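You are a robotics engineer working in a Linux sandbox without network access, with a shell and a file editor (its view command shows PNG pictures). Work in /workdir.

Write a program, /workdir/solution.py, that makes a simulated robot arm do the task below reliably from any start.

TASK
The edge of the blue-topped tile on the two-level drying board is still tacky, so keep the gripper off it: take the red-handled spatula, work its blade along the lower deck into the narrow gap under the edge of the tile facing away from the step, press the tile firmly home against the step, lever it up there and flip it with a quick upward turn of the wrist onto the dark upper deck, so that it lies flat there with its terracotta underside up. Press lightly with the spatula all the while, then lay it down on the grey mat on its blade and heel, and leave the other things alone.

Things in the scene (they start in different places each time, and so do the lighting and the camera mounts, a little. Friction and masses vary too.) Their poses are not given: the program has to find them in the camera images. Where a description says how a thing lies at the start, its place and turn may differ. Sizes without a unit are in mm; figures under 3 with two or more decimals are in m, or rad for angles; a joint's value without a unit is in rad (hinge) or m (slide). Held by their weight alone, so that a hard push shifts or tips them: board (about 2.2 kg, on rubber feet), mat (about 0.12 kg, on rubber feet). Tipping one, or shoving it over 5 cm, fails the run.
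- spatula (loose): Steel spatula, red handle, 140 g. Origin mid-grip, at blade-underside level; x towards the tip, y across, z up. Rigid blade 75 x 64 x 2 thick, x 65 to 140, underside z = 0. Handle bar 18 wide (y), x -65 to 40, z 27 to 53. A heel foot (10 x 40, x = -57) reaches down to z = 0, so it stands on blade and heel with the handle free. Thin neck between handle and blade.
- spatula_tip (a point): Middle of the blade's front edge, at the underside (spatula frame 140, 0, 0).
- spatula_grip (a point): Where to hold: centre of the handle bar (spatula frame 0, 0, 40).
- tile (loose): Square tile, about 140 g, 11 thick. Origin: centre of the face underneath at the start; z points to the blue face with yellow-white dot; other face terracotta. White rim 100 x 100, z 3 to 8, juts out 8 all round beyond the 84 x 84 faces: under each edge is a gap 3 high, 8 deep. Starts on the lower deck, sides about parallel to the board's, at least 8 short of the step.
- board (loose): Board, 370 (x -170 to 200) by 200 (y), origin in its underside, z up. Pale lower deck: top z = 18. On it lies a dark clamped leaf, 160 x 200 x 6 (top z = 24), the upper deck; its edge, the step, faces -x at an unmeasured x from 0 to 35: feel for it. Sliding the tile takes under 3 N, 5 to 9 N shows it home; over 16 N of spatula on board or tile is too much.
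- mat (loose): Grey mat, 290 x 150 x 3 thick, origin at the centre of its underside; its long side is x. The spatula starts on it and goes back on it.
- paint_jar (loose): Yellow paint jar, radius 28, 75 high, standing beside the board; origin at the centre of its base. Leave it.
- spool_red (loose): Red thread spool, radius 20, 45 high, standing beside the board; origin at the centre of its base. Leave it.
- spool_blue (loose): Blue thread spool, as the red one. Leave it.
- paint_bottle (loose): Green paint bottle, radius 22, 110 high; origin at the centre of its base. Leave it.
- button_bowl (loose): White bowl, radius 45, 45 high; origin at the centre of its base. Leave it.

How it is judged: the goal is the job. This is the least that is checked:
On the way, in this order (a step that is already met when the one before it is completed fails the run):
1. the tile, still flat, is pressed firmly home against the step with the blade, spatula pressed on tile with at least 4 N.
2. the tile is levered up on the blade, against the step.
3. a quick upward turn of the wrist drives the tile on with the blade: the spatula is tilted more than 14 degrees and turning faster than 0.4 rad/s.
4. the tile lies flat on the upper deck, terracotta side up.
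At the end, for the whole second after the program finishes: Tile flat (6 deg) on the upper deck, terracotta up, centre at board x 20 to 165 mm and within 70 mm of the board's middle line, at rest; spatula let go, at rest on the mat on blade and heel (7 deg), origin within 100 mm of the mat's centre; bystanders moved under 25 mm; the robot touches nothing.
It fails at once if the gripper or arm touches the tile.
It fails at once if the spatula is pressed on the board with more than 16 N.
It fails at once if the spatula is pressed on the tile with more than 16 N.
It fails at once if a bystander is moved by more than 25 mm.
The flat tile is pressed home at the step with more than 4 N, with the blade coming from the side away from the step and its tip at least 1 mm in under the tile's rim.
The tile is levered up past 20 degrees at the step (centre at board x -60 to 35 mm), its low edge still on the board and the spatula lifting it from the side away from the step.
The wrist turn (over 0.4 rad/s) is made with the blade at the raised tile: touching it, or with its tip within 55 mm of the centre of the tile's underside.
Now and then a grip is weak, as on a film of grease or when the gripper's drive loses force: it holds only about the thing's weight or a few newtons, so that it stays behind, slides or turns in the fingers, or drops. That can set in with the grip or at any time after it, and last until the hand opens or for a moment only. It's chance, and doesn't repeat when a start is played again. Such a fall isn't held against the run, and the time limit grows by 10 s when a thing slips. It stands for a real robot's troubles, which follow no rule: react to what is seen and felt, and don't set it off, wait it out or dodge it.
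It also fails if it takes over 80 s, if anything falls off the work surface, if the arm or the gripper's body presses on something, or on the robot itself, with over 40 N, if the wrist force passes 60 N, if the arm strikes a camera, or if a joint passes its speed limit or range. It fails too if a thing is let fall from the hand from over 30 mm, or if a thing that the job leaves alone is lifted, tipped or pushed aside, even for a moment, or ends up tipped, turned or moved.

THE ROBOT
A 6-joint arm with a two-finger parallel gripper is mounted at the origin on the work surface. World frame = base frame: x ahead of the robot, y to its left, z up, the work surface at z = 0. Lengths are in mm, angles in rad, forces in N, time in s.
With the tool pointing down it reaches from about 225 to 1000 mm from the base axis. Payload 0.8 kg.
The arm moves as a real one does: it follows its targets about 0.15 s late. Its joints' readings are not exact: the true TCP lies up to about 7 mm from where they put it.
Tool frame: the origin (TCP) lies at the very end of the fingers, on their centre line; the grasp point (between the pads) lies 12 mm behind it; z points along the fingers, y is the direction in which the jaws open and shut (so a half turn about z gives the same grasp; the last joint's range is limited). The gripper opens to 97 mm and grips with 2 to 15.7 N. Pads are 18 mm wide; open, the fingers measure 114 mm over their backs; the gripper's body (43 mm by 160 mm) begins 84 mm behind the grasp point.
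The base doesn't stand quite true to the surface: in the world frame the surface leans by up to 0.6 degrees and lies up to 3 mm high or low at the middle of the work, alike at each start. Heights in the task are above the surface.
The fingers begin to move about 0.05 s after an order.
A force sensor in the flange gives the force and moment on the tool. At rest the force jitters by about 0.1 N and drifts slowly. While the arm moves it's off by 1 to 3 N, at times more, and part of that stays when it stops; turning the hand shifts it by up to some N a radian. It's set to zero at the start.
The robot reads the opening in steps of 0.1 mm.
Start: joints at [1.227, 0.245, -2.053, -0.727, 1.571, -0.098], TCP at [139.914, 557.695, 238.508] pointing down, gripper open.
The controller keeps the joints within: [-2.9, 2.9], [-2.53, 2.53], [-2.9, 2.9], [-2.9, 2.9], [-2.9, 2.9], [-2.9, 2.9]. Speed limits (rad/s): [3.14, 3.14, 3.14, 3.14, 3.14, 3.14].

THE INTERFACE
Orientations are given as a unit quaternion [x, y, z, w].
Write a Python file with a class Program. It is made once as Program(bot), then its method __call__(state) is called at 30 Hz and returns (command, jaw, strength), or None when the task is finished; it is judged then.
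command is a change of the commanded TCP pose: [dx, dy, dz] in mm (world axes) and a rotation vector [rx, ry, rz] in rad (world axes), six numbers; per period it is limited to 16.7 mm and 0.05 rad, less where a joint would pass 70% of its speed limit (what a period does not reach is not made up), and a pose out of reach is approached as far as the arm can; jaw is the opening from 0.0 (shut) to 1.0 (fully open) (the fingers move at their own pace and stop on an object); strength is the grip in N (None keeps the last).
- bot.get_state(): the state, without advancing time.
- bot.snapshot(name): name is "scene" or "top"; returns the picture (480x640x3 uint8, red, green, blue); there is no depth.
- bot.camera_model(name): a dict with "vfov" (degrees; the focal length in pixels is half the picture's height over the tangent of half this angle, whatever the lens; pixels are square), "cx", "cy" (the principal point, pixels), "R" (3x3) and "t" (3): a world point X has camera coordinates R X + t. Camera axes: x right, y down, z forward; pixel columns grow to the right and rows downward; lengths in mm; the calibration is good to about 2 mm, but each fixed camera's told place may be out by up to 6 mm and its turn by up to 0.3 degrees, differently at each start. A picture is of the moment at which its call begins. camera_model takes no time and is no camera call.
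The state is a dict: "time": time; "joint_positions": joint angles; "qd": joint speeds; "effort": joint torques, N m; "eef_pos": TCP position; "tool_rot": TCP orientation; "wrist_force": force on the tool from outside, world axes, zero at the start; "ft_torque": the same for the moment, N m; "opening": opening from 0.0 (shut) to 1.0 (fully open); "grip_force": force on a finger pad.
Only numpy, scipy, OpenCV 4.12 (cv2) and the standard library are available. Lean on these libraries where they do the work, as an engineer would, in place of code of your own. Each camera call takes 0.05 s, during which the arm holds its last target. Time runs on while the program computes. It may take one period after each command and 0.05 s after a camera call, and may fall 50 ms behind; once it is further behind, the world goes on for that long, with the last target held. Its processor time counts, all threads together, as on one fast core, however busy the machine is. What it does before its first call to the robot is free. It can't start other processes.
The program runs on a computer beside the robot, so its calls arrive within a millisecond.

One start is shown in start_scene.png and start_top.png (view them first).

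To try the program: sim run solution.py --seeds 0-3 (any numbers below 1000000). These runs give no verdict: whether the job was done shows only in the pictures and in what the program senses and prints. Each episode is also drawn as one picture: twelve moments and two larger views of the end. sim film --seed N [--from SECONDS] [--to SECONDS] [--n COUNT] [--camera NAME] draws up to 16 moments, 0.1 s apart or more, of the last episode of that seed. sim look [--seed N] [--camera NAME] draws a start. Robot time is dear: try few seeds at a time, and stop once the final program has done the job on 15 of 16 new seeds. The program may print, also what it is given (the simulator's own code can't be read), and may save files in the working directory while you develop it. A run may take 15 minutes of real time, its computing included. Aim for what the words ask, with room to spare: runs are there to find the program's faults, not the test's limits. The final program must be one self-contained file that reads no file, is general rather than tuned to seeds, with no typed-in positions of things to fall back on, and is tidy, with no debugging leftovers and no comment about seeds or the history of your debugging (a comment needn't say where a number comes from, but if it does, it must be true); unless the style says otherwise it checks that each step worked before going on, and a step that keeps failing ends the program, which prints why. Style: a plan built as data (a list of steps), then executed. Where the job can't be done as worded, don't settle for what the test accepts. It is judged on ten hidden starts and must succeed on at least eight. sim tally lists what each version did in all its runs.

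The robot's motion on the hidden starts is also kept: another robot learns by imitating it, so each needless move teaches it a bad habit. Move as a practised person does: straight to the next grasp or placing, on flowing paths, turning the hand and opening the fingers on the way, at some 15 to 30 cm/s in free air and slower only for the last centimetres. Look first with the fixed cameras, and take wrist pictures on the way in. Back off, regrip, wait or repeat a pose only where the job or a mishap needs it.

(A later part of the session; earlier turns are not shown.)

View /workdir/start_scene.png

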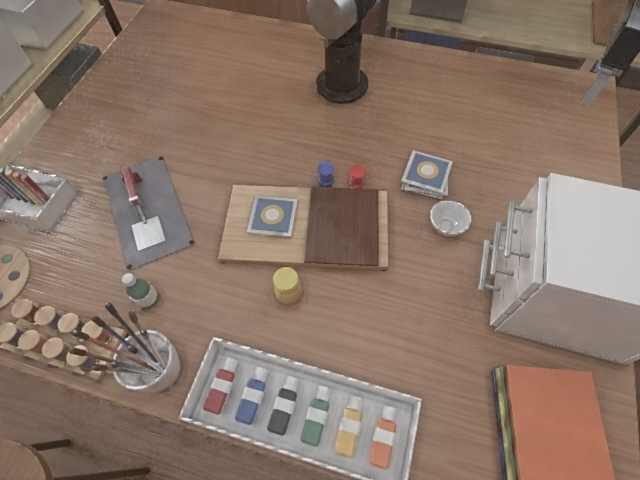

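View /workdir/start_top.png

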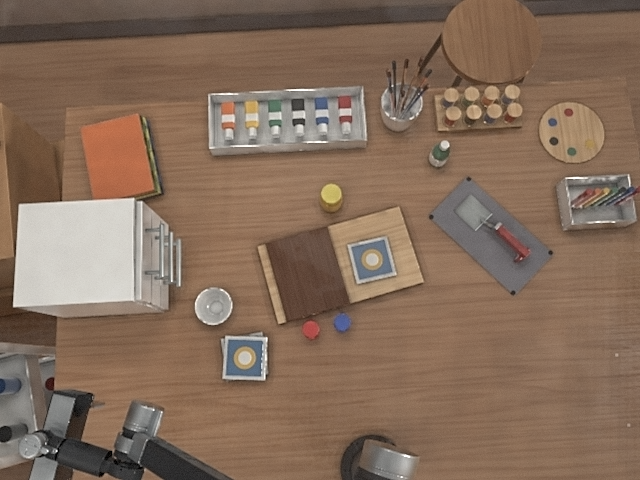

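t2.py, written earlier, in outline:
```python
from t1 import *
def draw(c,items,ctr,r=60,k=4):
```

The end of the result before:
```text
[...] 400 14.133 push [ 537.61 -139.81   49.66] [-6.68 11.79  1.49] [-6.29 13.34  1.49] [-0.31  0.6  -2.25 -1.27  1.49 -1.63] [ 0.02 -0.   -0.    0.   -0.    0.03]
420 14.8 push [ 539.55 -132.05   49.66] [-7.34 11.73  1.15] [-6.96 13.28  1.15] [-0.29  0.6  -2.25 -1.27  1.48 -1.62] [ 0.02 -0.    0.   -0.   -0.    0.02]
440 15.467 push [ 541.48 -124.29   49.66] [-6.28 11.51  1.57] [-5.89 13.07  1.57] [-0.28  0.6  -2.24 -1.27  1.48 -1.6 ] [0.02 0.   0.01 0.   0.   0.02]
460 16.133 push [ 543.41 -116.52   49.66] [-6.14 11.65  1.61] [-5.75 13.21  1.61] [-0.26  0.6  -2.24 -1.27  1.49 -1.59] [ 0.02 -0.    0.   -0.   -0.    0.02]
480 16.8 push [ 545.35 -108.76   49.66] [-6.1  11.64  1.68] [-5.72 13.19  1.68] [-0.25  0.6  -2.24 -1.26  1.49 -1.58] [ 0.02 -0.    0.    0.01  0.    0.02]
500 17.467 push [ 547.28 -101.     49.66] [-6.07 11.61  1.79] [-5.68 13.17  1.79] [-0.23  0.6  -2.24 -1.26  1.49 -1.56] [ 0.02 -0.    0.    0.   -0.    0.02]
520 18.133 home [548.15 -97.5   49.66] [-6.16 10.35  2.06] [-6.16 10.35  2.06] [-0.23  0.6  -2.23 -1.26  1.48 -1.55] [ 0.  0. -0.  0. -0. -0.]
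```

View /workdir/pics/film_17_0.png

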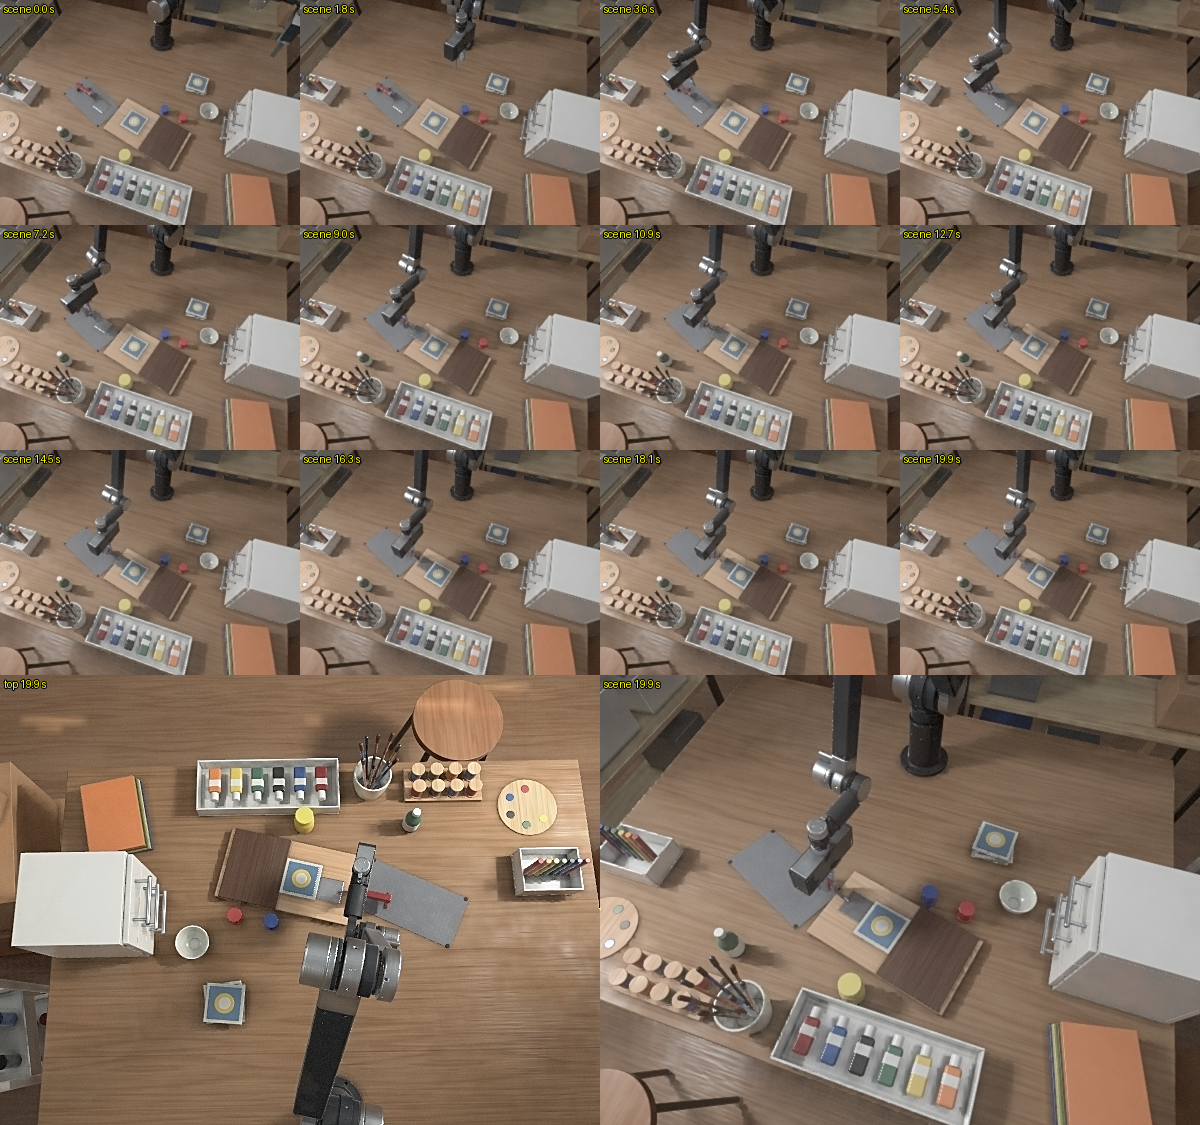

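```bash
cd /workdir; cat > t3.py <<'E'
from t2 import *
import pickle,sys
np.set_printoptions(precision=2)
log,pics,info=pickle.load(open(sys.argv[1],'rb'))
b=Bot(load(0)); cams=[Camera(b,'top'),Camera(b,'scene')]
def P6(p): return np.r_[p[:3,3],np.degrees(angles(p))]
ims=[]
for tag,pose,im in pics[1:]:
    for c,(i,fw) in zip(cams,im): c.image=np.float32(i); c.from_world=fw
    nom=pose@inv(info['G']); g=nom@frame((-11,0,-2),np.radians(0 if tag in('rest','home') else 4))
    for E in (BLADE_EDGES,BLADE_EDGES+rectangle(-65,-25,9,53)):
      p,s=fit_edges(cams,E,g,free=range(6),reaches=(6,4,2,1.5))
      print(tag,P6(inv(nom)@p),'tip',apply(inv(nom)@p,TIP)-TIP,'in step',apply(inv(info['step'])@p,TIP),round(s,2))
    ims+=[draw(c,[(E,p)],apply(p,(45,0,25)),47) for c in cams]
cv2.imwrite('pics/o.png',np.vstack([np.hstack(ims[i::2]) for i in range(2)]))
R=info['step'][:3,:3]
for l in log[130::4]: print(round(l['time'],2),l['tag'],apply(inv(info['step'])@l['pose']@inv(info['G']),TIP),l['wrist_force']@R,(1000*l['ft_torque']@R).round())
E
python3 t3.py data/e1.pkl
```

View /workdir/pics/o.png

```text
close [-11.14   0.22  -2.64   5.38   0.61   5.48] tip [-11.77  13.35  -4.14] in step [-254.26   16.47  -16.72] 0.8
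close [-11.5    0.93  -8.63   4.91  -2.42   2.63] tip [-12.14  12.9   -2.73] in step [-254.68   16.08  -15.3 ] 0.76
lift [-10.94   0.87  -2.74   4.77   0.34   0.86] tip [-11.43  12.52  -3.57] in step [-253.92   15.91   13.48] 0.92
lift [-11.03  -0.    -4.66   5.26  -0.63   1.34] tip [-11.63  12.83  -3.12] in step [-254.08   16.24   13.93] 0.83
carry [-10.15   2.49  -4.32   4.22  -1.23   5.58] tip [-10.56  12.8   -1.31] in step [-152.35   25.75   13.99] 0.88
carry [-9.78  2.76 -9.56  4.16 -3.7   6.77] tip [-10.44  12.9   -0.54] in step [-152.17   25.86   14.75] 0.73
rest [-7.78  1.8  -0.95  0.64 -2.72 -1.13] tip [-7.95  3.35  5.7 ] in step [-149.1    16.45    0.69] 0.87
rest [-7.84  1.7   1.04  0.76 -1.67 -1.26] tip [-7.91  3.55  5.12] in step [-149.11   16.64    0.11] 0.73
home [ -8.34  12.69 -32.75  -4.65 -19.41   2.53] tip [-16.73   1.99  13.77] in step [-100.25   14.74    8.84] 0.76
home [-12.73   2.08 -20.65   0.6  -14.05   2.31] tip [-16.92   3.49  13.33] in step [-100.47   16.24    8.41] 0.63
4.73 close [-244.22    1.82  -12.57] [-0.09 -0.99 -0.36] [-36.  -2.   1.]
4.87 close [-244.2     1.79  -12.58] [-0.53 -2.22 -1.23] [-419.   77.   26.]
5.0 close [-244.22    1.7   -12.53] [ 0.19 -0.86 -0.52] [-81. -15. -10.]
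5.13 close [-244.19    1.81  -12.54] [-0.21 -0.67 -0.4 ] [-37.  -5. -28.]
5.27 close [-244.19    1.8   -12.55] [-0.13 -0.93 -0.36] [-36.  18. -24.]
5.4 close [-244.2     1.81  -12.54] [ 0.01 -0.65 -0.58] [-42.  26. -17.]
5.53 close [-244.2     1.8   -12.54] [-0.19 -0.8  -0.69] [-43.  19. -21.]
5.67 close [-244.2     1.8   -12.54] [-0.13 -0.76 -0.19] [-40.  13. -21.]
5.9 lift [-244.19    1.81  -12.55] [-0.07 -0.75 -0.35] [-52.  29. -27.]
6.03 lift [-244.17    1.97  -12.58] [-0.31 -2.04  2.72] [-306.  136.   -6.]
6.17 lift [-243.63    3.55   -9.03] [ 0.11 -0.81 -1.56] [-63. -26.  -3.]
6.3 lift [-243.85    2.85    0.7 ] [-0.12 -0.39 -1.59] [-44. -44.  -1.]
6.43 lift [-243.91    2.63    9.77] [-0.04 -0.6  -1.58] [-35. -18.  -5.]
6.57 lift [-243.89    2.73   15.28] [-0.29 -0.3  -1.96] [  0. -10.   5.]
6.7 lift [-244.1     2.07   17.03] [ 0.59 -0.86 -1.65] [-42. -54. -14.]
6.83 lift [-244.07    2.16   17.05] [ 0.6  -0.22 -1.76] [-38. -37.  -8.]
6.97 lift [-244.08    2.14   17.06] [ 0.37 -0.32 -1.91] [-30. -43.  -3.]
7.1 lift [-244.1     2.1    17.07] [ 0.75 -0.41 -1.89] [-27. -42.  -4.]
7.33 carry [-244.15    1.76   17.57] [ 0.09 -0.53 -2.28] [-26. -20.  -2.]
7.47 carry [-240.71    0.62   20.55] [-0.47 -0.98 -2.12] [-44.  32. -15.]
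7.6 carry [-226.33   -1.1    26.64] [-0.21 -1.21 -2.19] [-56. -15.  -8.]
7.73 carry [-205.36    0.77   32.19] [ 0.76 -0.08 -1.75] [-33. -56.  -2.]
7.87 carry [-184.54    2.98   36.15] [ 0.26 -0.57 -1.37] [-28. -55.  -2.]
8.0 carry [-166.92    5.53   36.8 ] [ 0.01  0.34 -1.59] [-23. -82.  -3.]
8.13 carry [-154.02    9.25   34.39] [-0.22  0.24 -2.63] [ 16. -86.   6.]
8.27 carry [-146.56   10.43   30.92] [ 0.21  0.33 -1.88] [ -4. -94.  -2.]
8.4 carry [-143.05   12.19   22.93] [-0.01  0.62 -1.94] [ 29. -94.   7.]
8.53 carry [-142.09   13.05   16.83] [ 0.61  0.16 -2.53] [-15. -97.   6.]
8.67 carry [-141.95   13.14   14.7 ] [-0.38  0.45 -2.43] [-17. -89.  -1.]
8.8 carry [-141.9    12.95   14.54] [-0.1   0.18 -2.16] [-11. -84.   9.]
8.93 carry [-141.81   12.92   14.51] [-0.11  0.62 -2.3 ] [ 12. -74.   4.]
9.07 carry [-141.75   12.94   14.46] [-0.35  0.45 -2.34] [  3. -76.   4.]
9.2 carry [-141.72   12.96   14.4 ] [-0.26  0.45 -2.21] [ 13. -80.   9.]
9.43 down [-141.7    12.91   14.22] [-0.41  0.43 -2.06] [  6. -67.   1.]
9.57 down [-141.71   12.82   13.47] [-0.34  0.34 -2.05] [  3. -80.   9.]
9.7 down [-141.72   12.73   12.5 ] [-0.73  0.16 -2.04] [-16. -62.  10.]
9.83 down [-141.66   13.39   11.21] [-0.47  0.09 -1.76] [ -5. -88.  12.]
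9.97 down [-141.67   13.27   10.27] [-0.83  0.53 -1.93] [  2. -67.   9.]
10.1 down [-141.67   13.14    9.34] [-0.21  0.3  -1.5 ] [  2. -88.   7.]
10.23 down [-141.69   13.02    8.39] [-0.19  0.25 -1.93] [  8. -82.   2.]
10.37 down [-141.71   12.9     7.45] [-0.38  0.37 -1.73] [-10. -74.   7.]
10.5 down [-141.71   12.79    6.49] [ 0.3   0.24 -1.82] [  3. -95.  -5.]
10.63 down [-141.71   12.8     5.49] [-0.24 -0.12 -1.65] [-10. -73.   2.]
10.77 down [-141.66   13.39    4.23] [ 0.08  0.53 -1.62] [  9. -89.  -3.]
10.9 down [-141.68   13.27    3.29] [ 0.28  0.23 -1.62] [  3. -95.   2.]
11.03 down [-141.68   13.18    2.34] [-0.02  0.26 -2.17] [ -1. -92.   4.]
11.17 down [-141.69   13.08    1.37] [-0.2   0.86 -2.46] [ -5. -88.   2.]
11.3 down [-141.69   12.96    0.44] [-0.38  0.84 -2.1 ] [ 19. -84.   1.]
11.43 down [-141.7    12.84   -0.48] [ 0.1   0.72 -1.99] [  32. -120.    5.]
11.57 down [-141.68   12.74   -1.41] [ 0.17  0.67 -1.46] [  18. -191.   47.]
11.7 down [-141.7    12.62   -2.33] [-0.12  0.67 -0.95] [  41. -219.   47.]
11.83 down [-141.71   12.5    -3.26] [-0.32  0.45 -0.61] [  13. -214.    6.]
11.97 down [-141.69   12.71   -4.36] [-0.12 -0.27 -0.67] [-106. -203.  -29.]
12.1 rest [-141.66   13.07   -5.37] [-0.69 -0.09 -0.65] [-101. -186.  -24.]
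12.23 rest [-141.67   13.06   -5.6 ] [-0.28 -0.03 -0.38] [ -78. -172.  -14.]
12.37 rest [-141.66   13.08   -5.63] [-0.37 -0.15 -0.22] [ -71. -202.  -20.]
12.5 rest [-141.66   13.09   -5.65] [-0.43 -0.18 -0.03] [ -81. -191.  -21.]
12.63 rest [-141.66   13.08   -5.65] [-0.37  0.1   0.14] [ -75. -193.  -36.]
12.87 push [-141.66   13.09   -5.66] [-0.47  0.   -0.11] [ -87. -203.  -23.]
13.0 push [-140.6    13.07   -5.68] [-0.67 -0.22 -0.3 ] [ -71. -173.   -8.]
13.13 push [-138.96   13.06   -5.68] [-0.56  0.26  0.06] [ -53. -173.   -9.]
13.27 push [-137.32   13.05   -5.68] [-0.9   0.51 -0.67] [ -54. -157.   11.]
13.4 push [-135.71   13.03   -5.69] [-0.88  0.95 -0.38] [ -29. -159.  -15.]
13.53 push [-134.12   13.     -5.68] [-0.15  0.94 -0.6 ] [ -19. -168.   -3.]
13.67 push [-132.51   13.26   -5.85] [-0.8   0.14 -0.34] [ -48. -177.  -19.]
13.8 push [-130.97   13.49   -6.01] [-0.95  0.13 -0.05] [ -83. -195.   -2.]
13.93 push [-129.37   13.64   -6.1 ] [-0.62  0.71  0.11] [ -58. -190.   -5.]
14.07 push [-127.75   13.79   -6.19] [-0.31  0.67 -0.16] [ -51. -180.   -9.]
14.2 push [-126.13   13.93   -6.27] [-0.54  0.39 -0.2 ] [ -56. -185.   -5.]
14.33 push [-124.52   14.07   -6.34] [-0.8   0.45 -0.17] [ -52. -177.   -7.]
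14.47 push [-123.18   14.23   -6.49] [-1.69  0.3   0.2 ] [-30. -64.  18.]
14.6 push [-121.67   14.27   -6.55] [-1.51  0.26 -0.03] [-82. -25. -14.]
14.73 push [-120.02   14.44   -6.63] [-1.49  0.23 -0.25] [-62. -48. -20.]
14.87 push [-118.36   14.62   -6.71] [-1.56  0.34 -0.34] [-88. -27. -18.]
15.0 push [-116.72   14.13   -6.52] [-1.34  0.81 -1.01] [ 14. -23.  36.]
15.13 push [-115.1   13.8   -6.4] [-1.3   1.11 -0.9 ] [22. 16. 22.]
15.27 push [-113.52   13.58   -6.33] [-1.43  0.47 -1.21] [12. 35. 14.]
15.4 push [-111.94   13.45   -6.28] [-1.42  0.51 -1.73] [-13.  53.   1.]
15.53 push [-110.35   13.36   -6.25] [-1.55  0.58 -1.99] [-30.  61.  -4.]
15.67 push [-108.76   13.32   -6.23] [-0.94 -0.31 -2.3 ] [-27.  38. -16.]
15.8 push [-107.05   13.32   -6.18] [-0.59  0.19 -2.36] [-28.  35. -17.]
15.93 push [-105.46   13.3    -6.17] [-0.22  0.36 -2.1 ] [ 1. 22. -6.]
16.07 push [-103.77   13.29   -6.13] [-0.75  0.15 -2.3 ] [-19.  41. -13.]
16.2 push [-102.15   13.28   -6.09] [-1.03  0.2  -2.4 ] [-7. 53. -1.]
16.33 push [-100.56   13.27   -6.09] [-0.99  0.83 -1.72] [10. 52. -2.]
16.47 push [-98.94  13.27  -6.08] [-1.    0.43 -2.21] [-17.  51.  -3.]
16.6 push [-97.36  13.26  -6.07] [-0.72  0.2  -2.19] [-16.  52.  -7.]
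16.73 push [-95.76  13.25  -6.05] [-0.37  0.55 -2.3 ] [-1. 66.  0.]
16.87 push [-94.16  13.24  -6.04] [-0.71  0.04 -2.52] [-37.  61. -11.]
17.0 push [-92.57  13.23  -6.01] [-1.34 -0.01 -2.4 ] [-6. 85.  1.]
17.13 push [-90.96  13.22  -5.99] [-0.82  0.28 -1.87] [ 2. 79. -5.]
17.27 push [-89.36  13.21  -5.96] [-1.04  0.21 -2.78] [-12.  87. -11.]
17.4 push [-87.76  13.21  -5.95] [-1.44  0.43 -2.62] [-4. 88. -5.]
17.53 push [-86.17  13.18  -5.91] [-1.58  0.32 -3.61] [  2. 105.   7.]
17.67 push [-84.79  13.11  -5.93] [-3.74  0.99 -2.34] [ 26. 507.  12.]
17.8 home [-84.8   12.86  -6.19] [-6.61  1.87 -0.42] [ 229. 1152.   95.]
17.93 home [-84.83  12.75  -6.36] [-8.15  2.19  0.58] [ 329. 1367.  136.]
18.07 home [-84.83  12.73  -6.39] [-8.15  2.34  0.81] [ 327. 1374.  140.]
18.2 home [-84.84  12.73  -6.4 ] [-8.26  2.25  0.49] [ 335. 1380.  161.]
18.33 home [-84.83  12.73  -6.4 ] [-8.52  2.06  0.5 ] [ 335. 1387.  148.]
18.47 home [-84.83  12.72  -6.39] [-8.48  2.14  0.37] [ 322. 1383.  162.]
```

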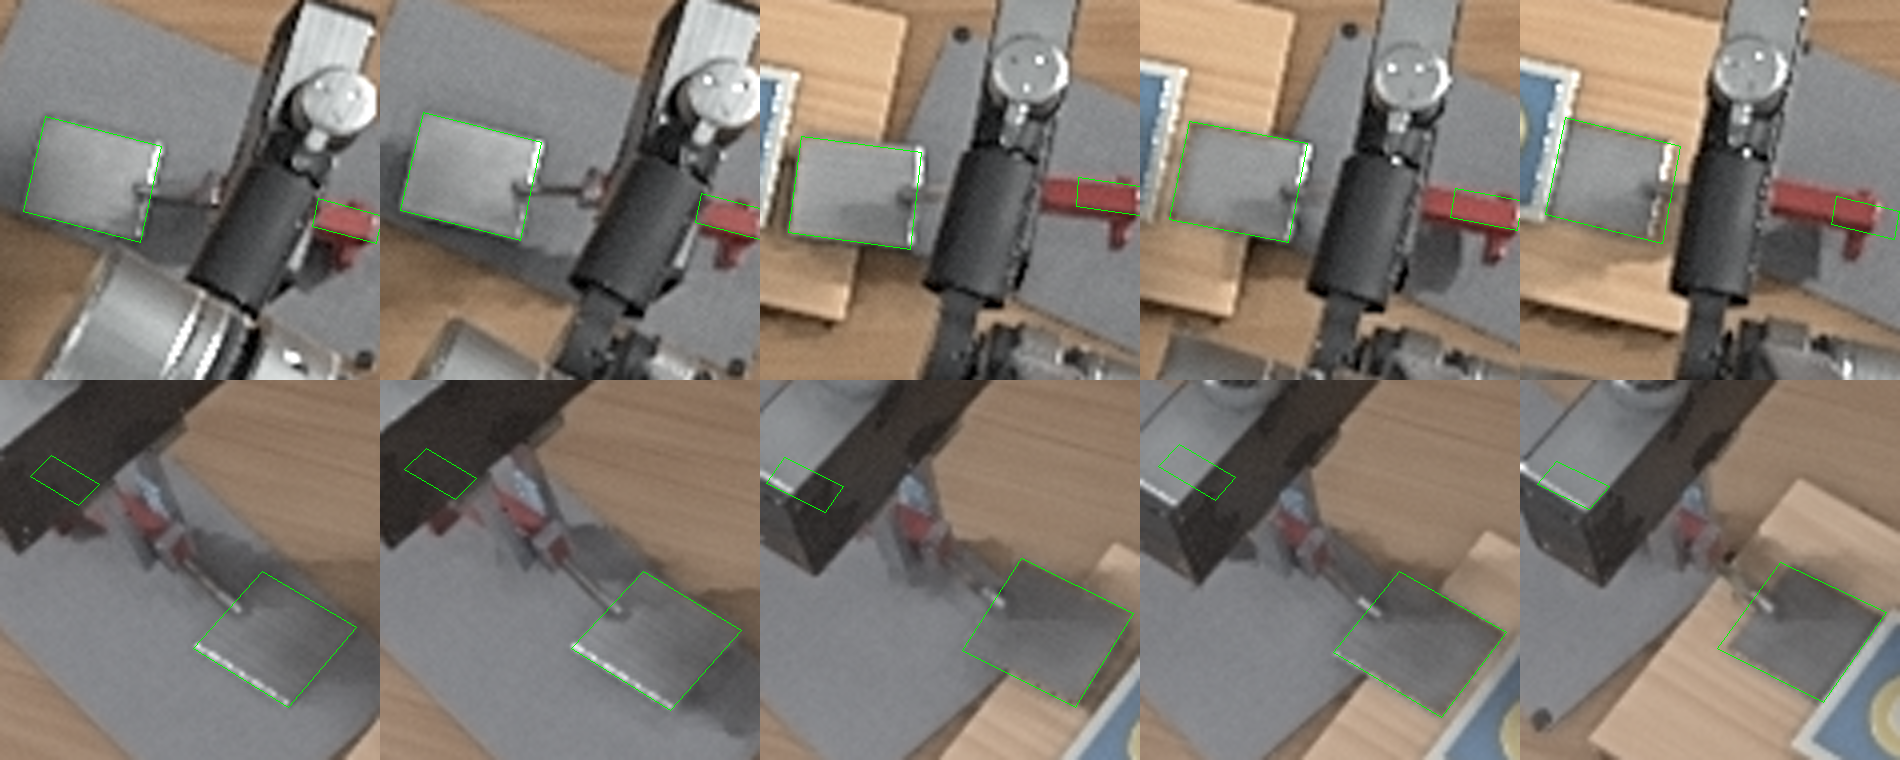

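```bash
cd /workdir; cat > model.py <<'E'
import mujoco,numpy as np,itertools,sys
from multiprocessing import Pool
def rot(a): c,s=np.cos(a),np.sin(a); return np.array([[c,s],[-s,c]])
def tip(th,d,ph):
    R=rot(th)
    if th<=np.pi/2: o=np.array([-(R@(50,8))[0],-min((R@(42,0))[1],(R@(50,3))[1])])
    else: o=np.array([0,6])-R@(44,8)
    return o+R@(-42-d,3)-rot(ph)@(0,2)
sm=lambda u:(lambda u:u*u*(3-2*u))(np.clip(u,0,1))
def run(a):
    P,seed=a; r=np.random.default_rng(seed)
    dx=r.uniform(-10,10); dz=r.uniform(-5,5); ex,ez=r.uniform(-1.2,1.2,2); mu=r.uniform(.25,.8); mb=r.uniform(.2,.7); tq=r.uniform(.15,.3)
    m=mujoco.MjModel.from_xml_string(f'''<mujoco><option timestep="0.001" cone="elliptic" impratio="10" integrator="implicitfast"/><default><geom solref="0.004 1" friction="{mu}"/></default><worldbody>
    <geom type="box" size=".185 .1 .009" pos="0 0 -.009"/><geom type="box" size=".08 .1 .003" pos=".08 0 .003"/>
    <body pos="-.05 0 0"><freejoint/><geom type="box" size=".042 .042 .0055" pos="0 0 .0055" mass=".085"/><geom type="box" size=".05 .05 .0025" pos="0 0 .0055" mass=".055"/></body>
    <body gravcomp="1"><joint name="x" type="slide" axis="1 0 0"/><joint name="z" type="slide" axis="0 0 1"/><joint name="p" axis="0 1 0"/><inertial mass="1" pos="0 0 0" diaginertia=".01 .01 .01"/>
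    <body gravcomp="1"><joint axis="0 1 0" frictionloss="{tq}" solreffriction=".003 1" solimpfriction=".999 .999 .001"/><inertial mass=".14" pos=".005 0 -.008" diaginertia=".0005 .0005 .0005"/>
    <geom name="b" priority="1" friction="{mb}" type="box" size=".0375 .032 .001" pos="{.1025+dx/1e3} 0 {-.039+dz/1e3}"/></body></body></worldbody>
    <actuator><position joint="x" kp="4000" kv="80"/><position joint="z" kp="4000" kv="80"/><position joint="p" kp="200" kv="4"/></actuator></mujoco>''')
    D=mujoco.MjData(m); rad=np.radians
    def cmd(t):
        if t<1.2: u=sm(t/1.2); th=rad(P['t1'])*u; ph=rad(5); d=P['d0']*sm(t/.4); up=-1*(1-sm(t/.3))
        else:
            u=sm((t-1.2)/P['T']); th=rad(P['t1']+(P['t2']-P['t1'])*u); ph=rad(5-(5+P['ph'])*u); d=P['d0']+(P['d1']-P['d0'])*min(1,u/.6); up=P['up']*sm((u-.75)/.25)
        p=tip(th,d,ph)+[0,up]+np.array([ex,ez])*sm(t/.4)
        return np.r_[(p-rot(ph)@(140,-40)-rot(rad(5))@(dx,dz))/1e3,ph]
    D.qpos[7:10]=cmd(0); fm=0; ct=0; heel=99; f=np.zeros(6); b=m.geom('b').id; F=[]; last=0
    for i in range(3000):
        if i%5==0: D.ctrl[:]=cmd(i/1e3)
        mujoco.mj_step(m,D); tot=0
        for k in range(D.ncon):
            c=D.contact[k]
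            if b in c.geom and min(c.geom)>1: mujoco.mj_contactForce(m,D,k,f); tot+=f[0]
        F.append(tot); ph=D.qpos[9]+D.qpos[10]
        if tot>0: last=-np.degrees(ph)
        if tot>0 and ph<-rad(14) and D.qvel[8]+D.qvel[9]<-.4: ct+=1
        if i>1200: heel=min(heel,D.qpos[8]*1e3+(rot(ph)@(-62+dx,-40+dz))[1])
    R=D.xmat[1].reshape(3,3)
    return R[2,2]<-.995,D.xipos[1][0]*1e3,np.convolve(F,np.ones(40)/40).max(),ct,heel,last,dx
if __name__=='__main__':
  base=dict(t1=35,t2=108,ph=25,T=.65,d0=3,d1=4,up=8)
  with Pool(4) as p:
    for ch in eval(sys.argv[1]):
        o=np.array(p.map(run,[({**base,**ch},s) for s in range(60)])); ok=o[:,0]>0
        print(ch,'ok',ok.sum(),'x',np.percentile(o[ok,1],[0,50,100]).round(),'F',o[:,2].max().round(1),'ct',np.percentile(o[:,3],[0,50]),'heel',o[:,4].min().round(),'last',o[:,5].min().round(),'faildx',o[~ok,6].round())
E
time python3 model.py "[{},{'d1':2},{'d1':0},{'d1':6},{'d1':8},{'T':.55},{'T':.8},{'t2':115},{'t2':120,'up':20},{'t1':45},{'d0':1.5},{'d0':5}]"
```

```text
{} ok 60 x [48. 49. 51.] F 2.2 ct [2.  8.5] heel 8.0 last 14.0 faildx []
{'d1': 2} ok 59 x [48. 49. 50.] F 3.0 ct [ 2. 48.] heel -0.0 last 14.0 faildx [-7.]
{'d1': 0} ok 60 x [48. 48. 51.] F 3.9 ct [ 2.  67.5] heel 3.0 last 14.0 faildx []
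{'d1': 6} ok 58 x [48. 48. 51.] F 1.7 ct [1. 7.] heel 1.0 last 14.0 faildx [-5.  2.]
{'d1': 8} ok 59 x [48. 49. 51.] F 1.1 ct [0. 8.] heel 12.0 last 8.0 faildx [9.]
{'T': 0.55} ok 60 x [48. 49. 51.] F 2.2 ct [0.  6.5] heel 8.0 last 14.0 faildx []
{'T': 0.8} ok 60 x [48. 48. 50.] F 2.2 ct [ 3. 16.] heel 8.0 last 15.0 faildx []
{'t2': 115} ok 59 x [48. 49. 51.] F 2.2 ct [0. 1.] heel 4.0 last 13.0 faildx [9.]
{'t2': 120, 'up': 20} ok 58 x [48. 49. 52.] F 2.2 ct [0. 0.] heel 8.0 last 12.0 faildx [4. 2.]
{'t1': 45} ok 59 x [48. 48. 50.] F 2.6 ct [0. 3.] heel 2.0 last 13.0 faildx [-7.]
{'d0': 1.5} ok 59 x [48. 49. 51.] F 4.7 ct [ 2. 10.] heel 8.0 last 15.0 faildx [7.]
{'d0': 5} ok 60 x [48. 49. 51.] F 2.2 ct [1. 9.] heel 8.0 last 14.0 faildx []

real	0m27.070s
user	1m40.235s
sys	0m0.124s
```

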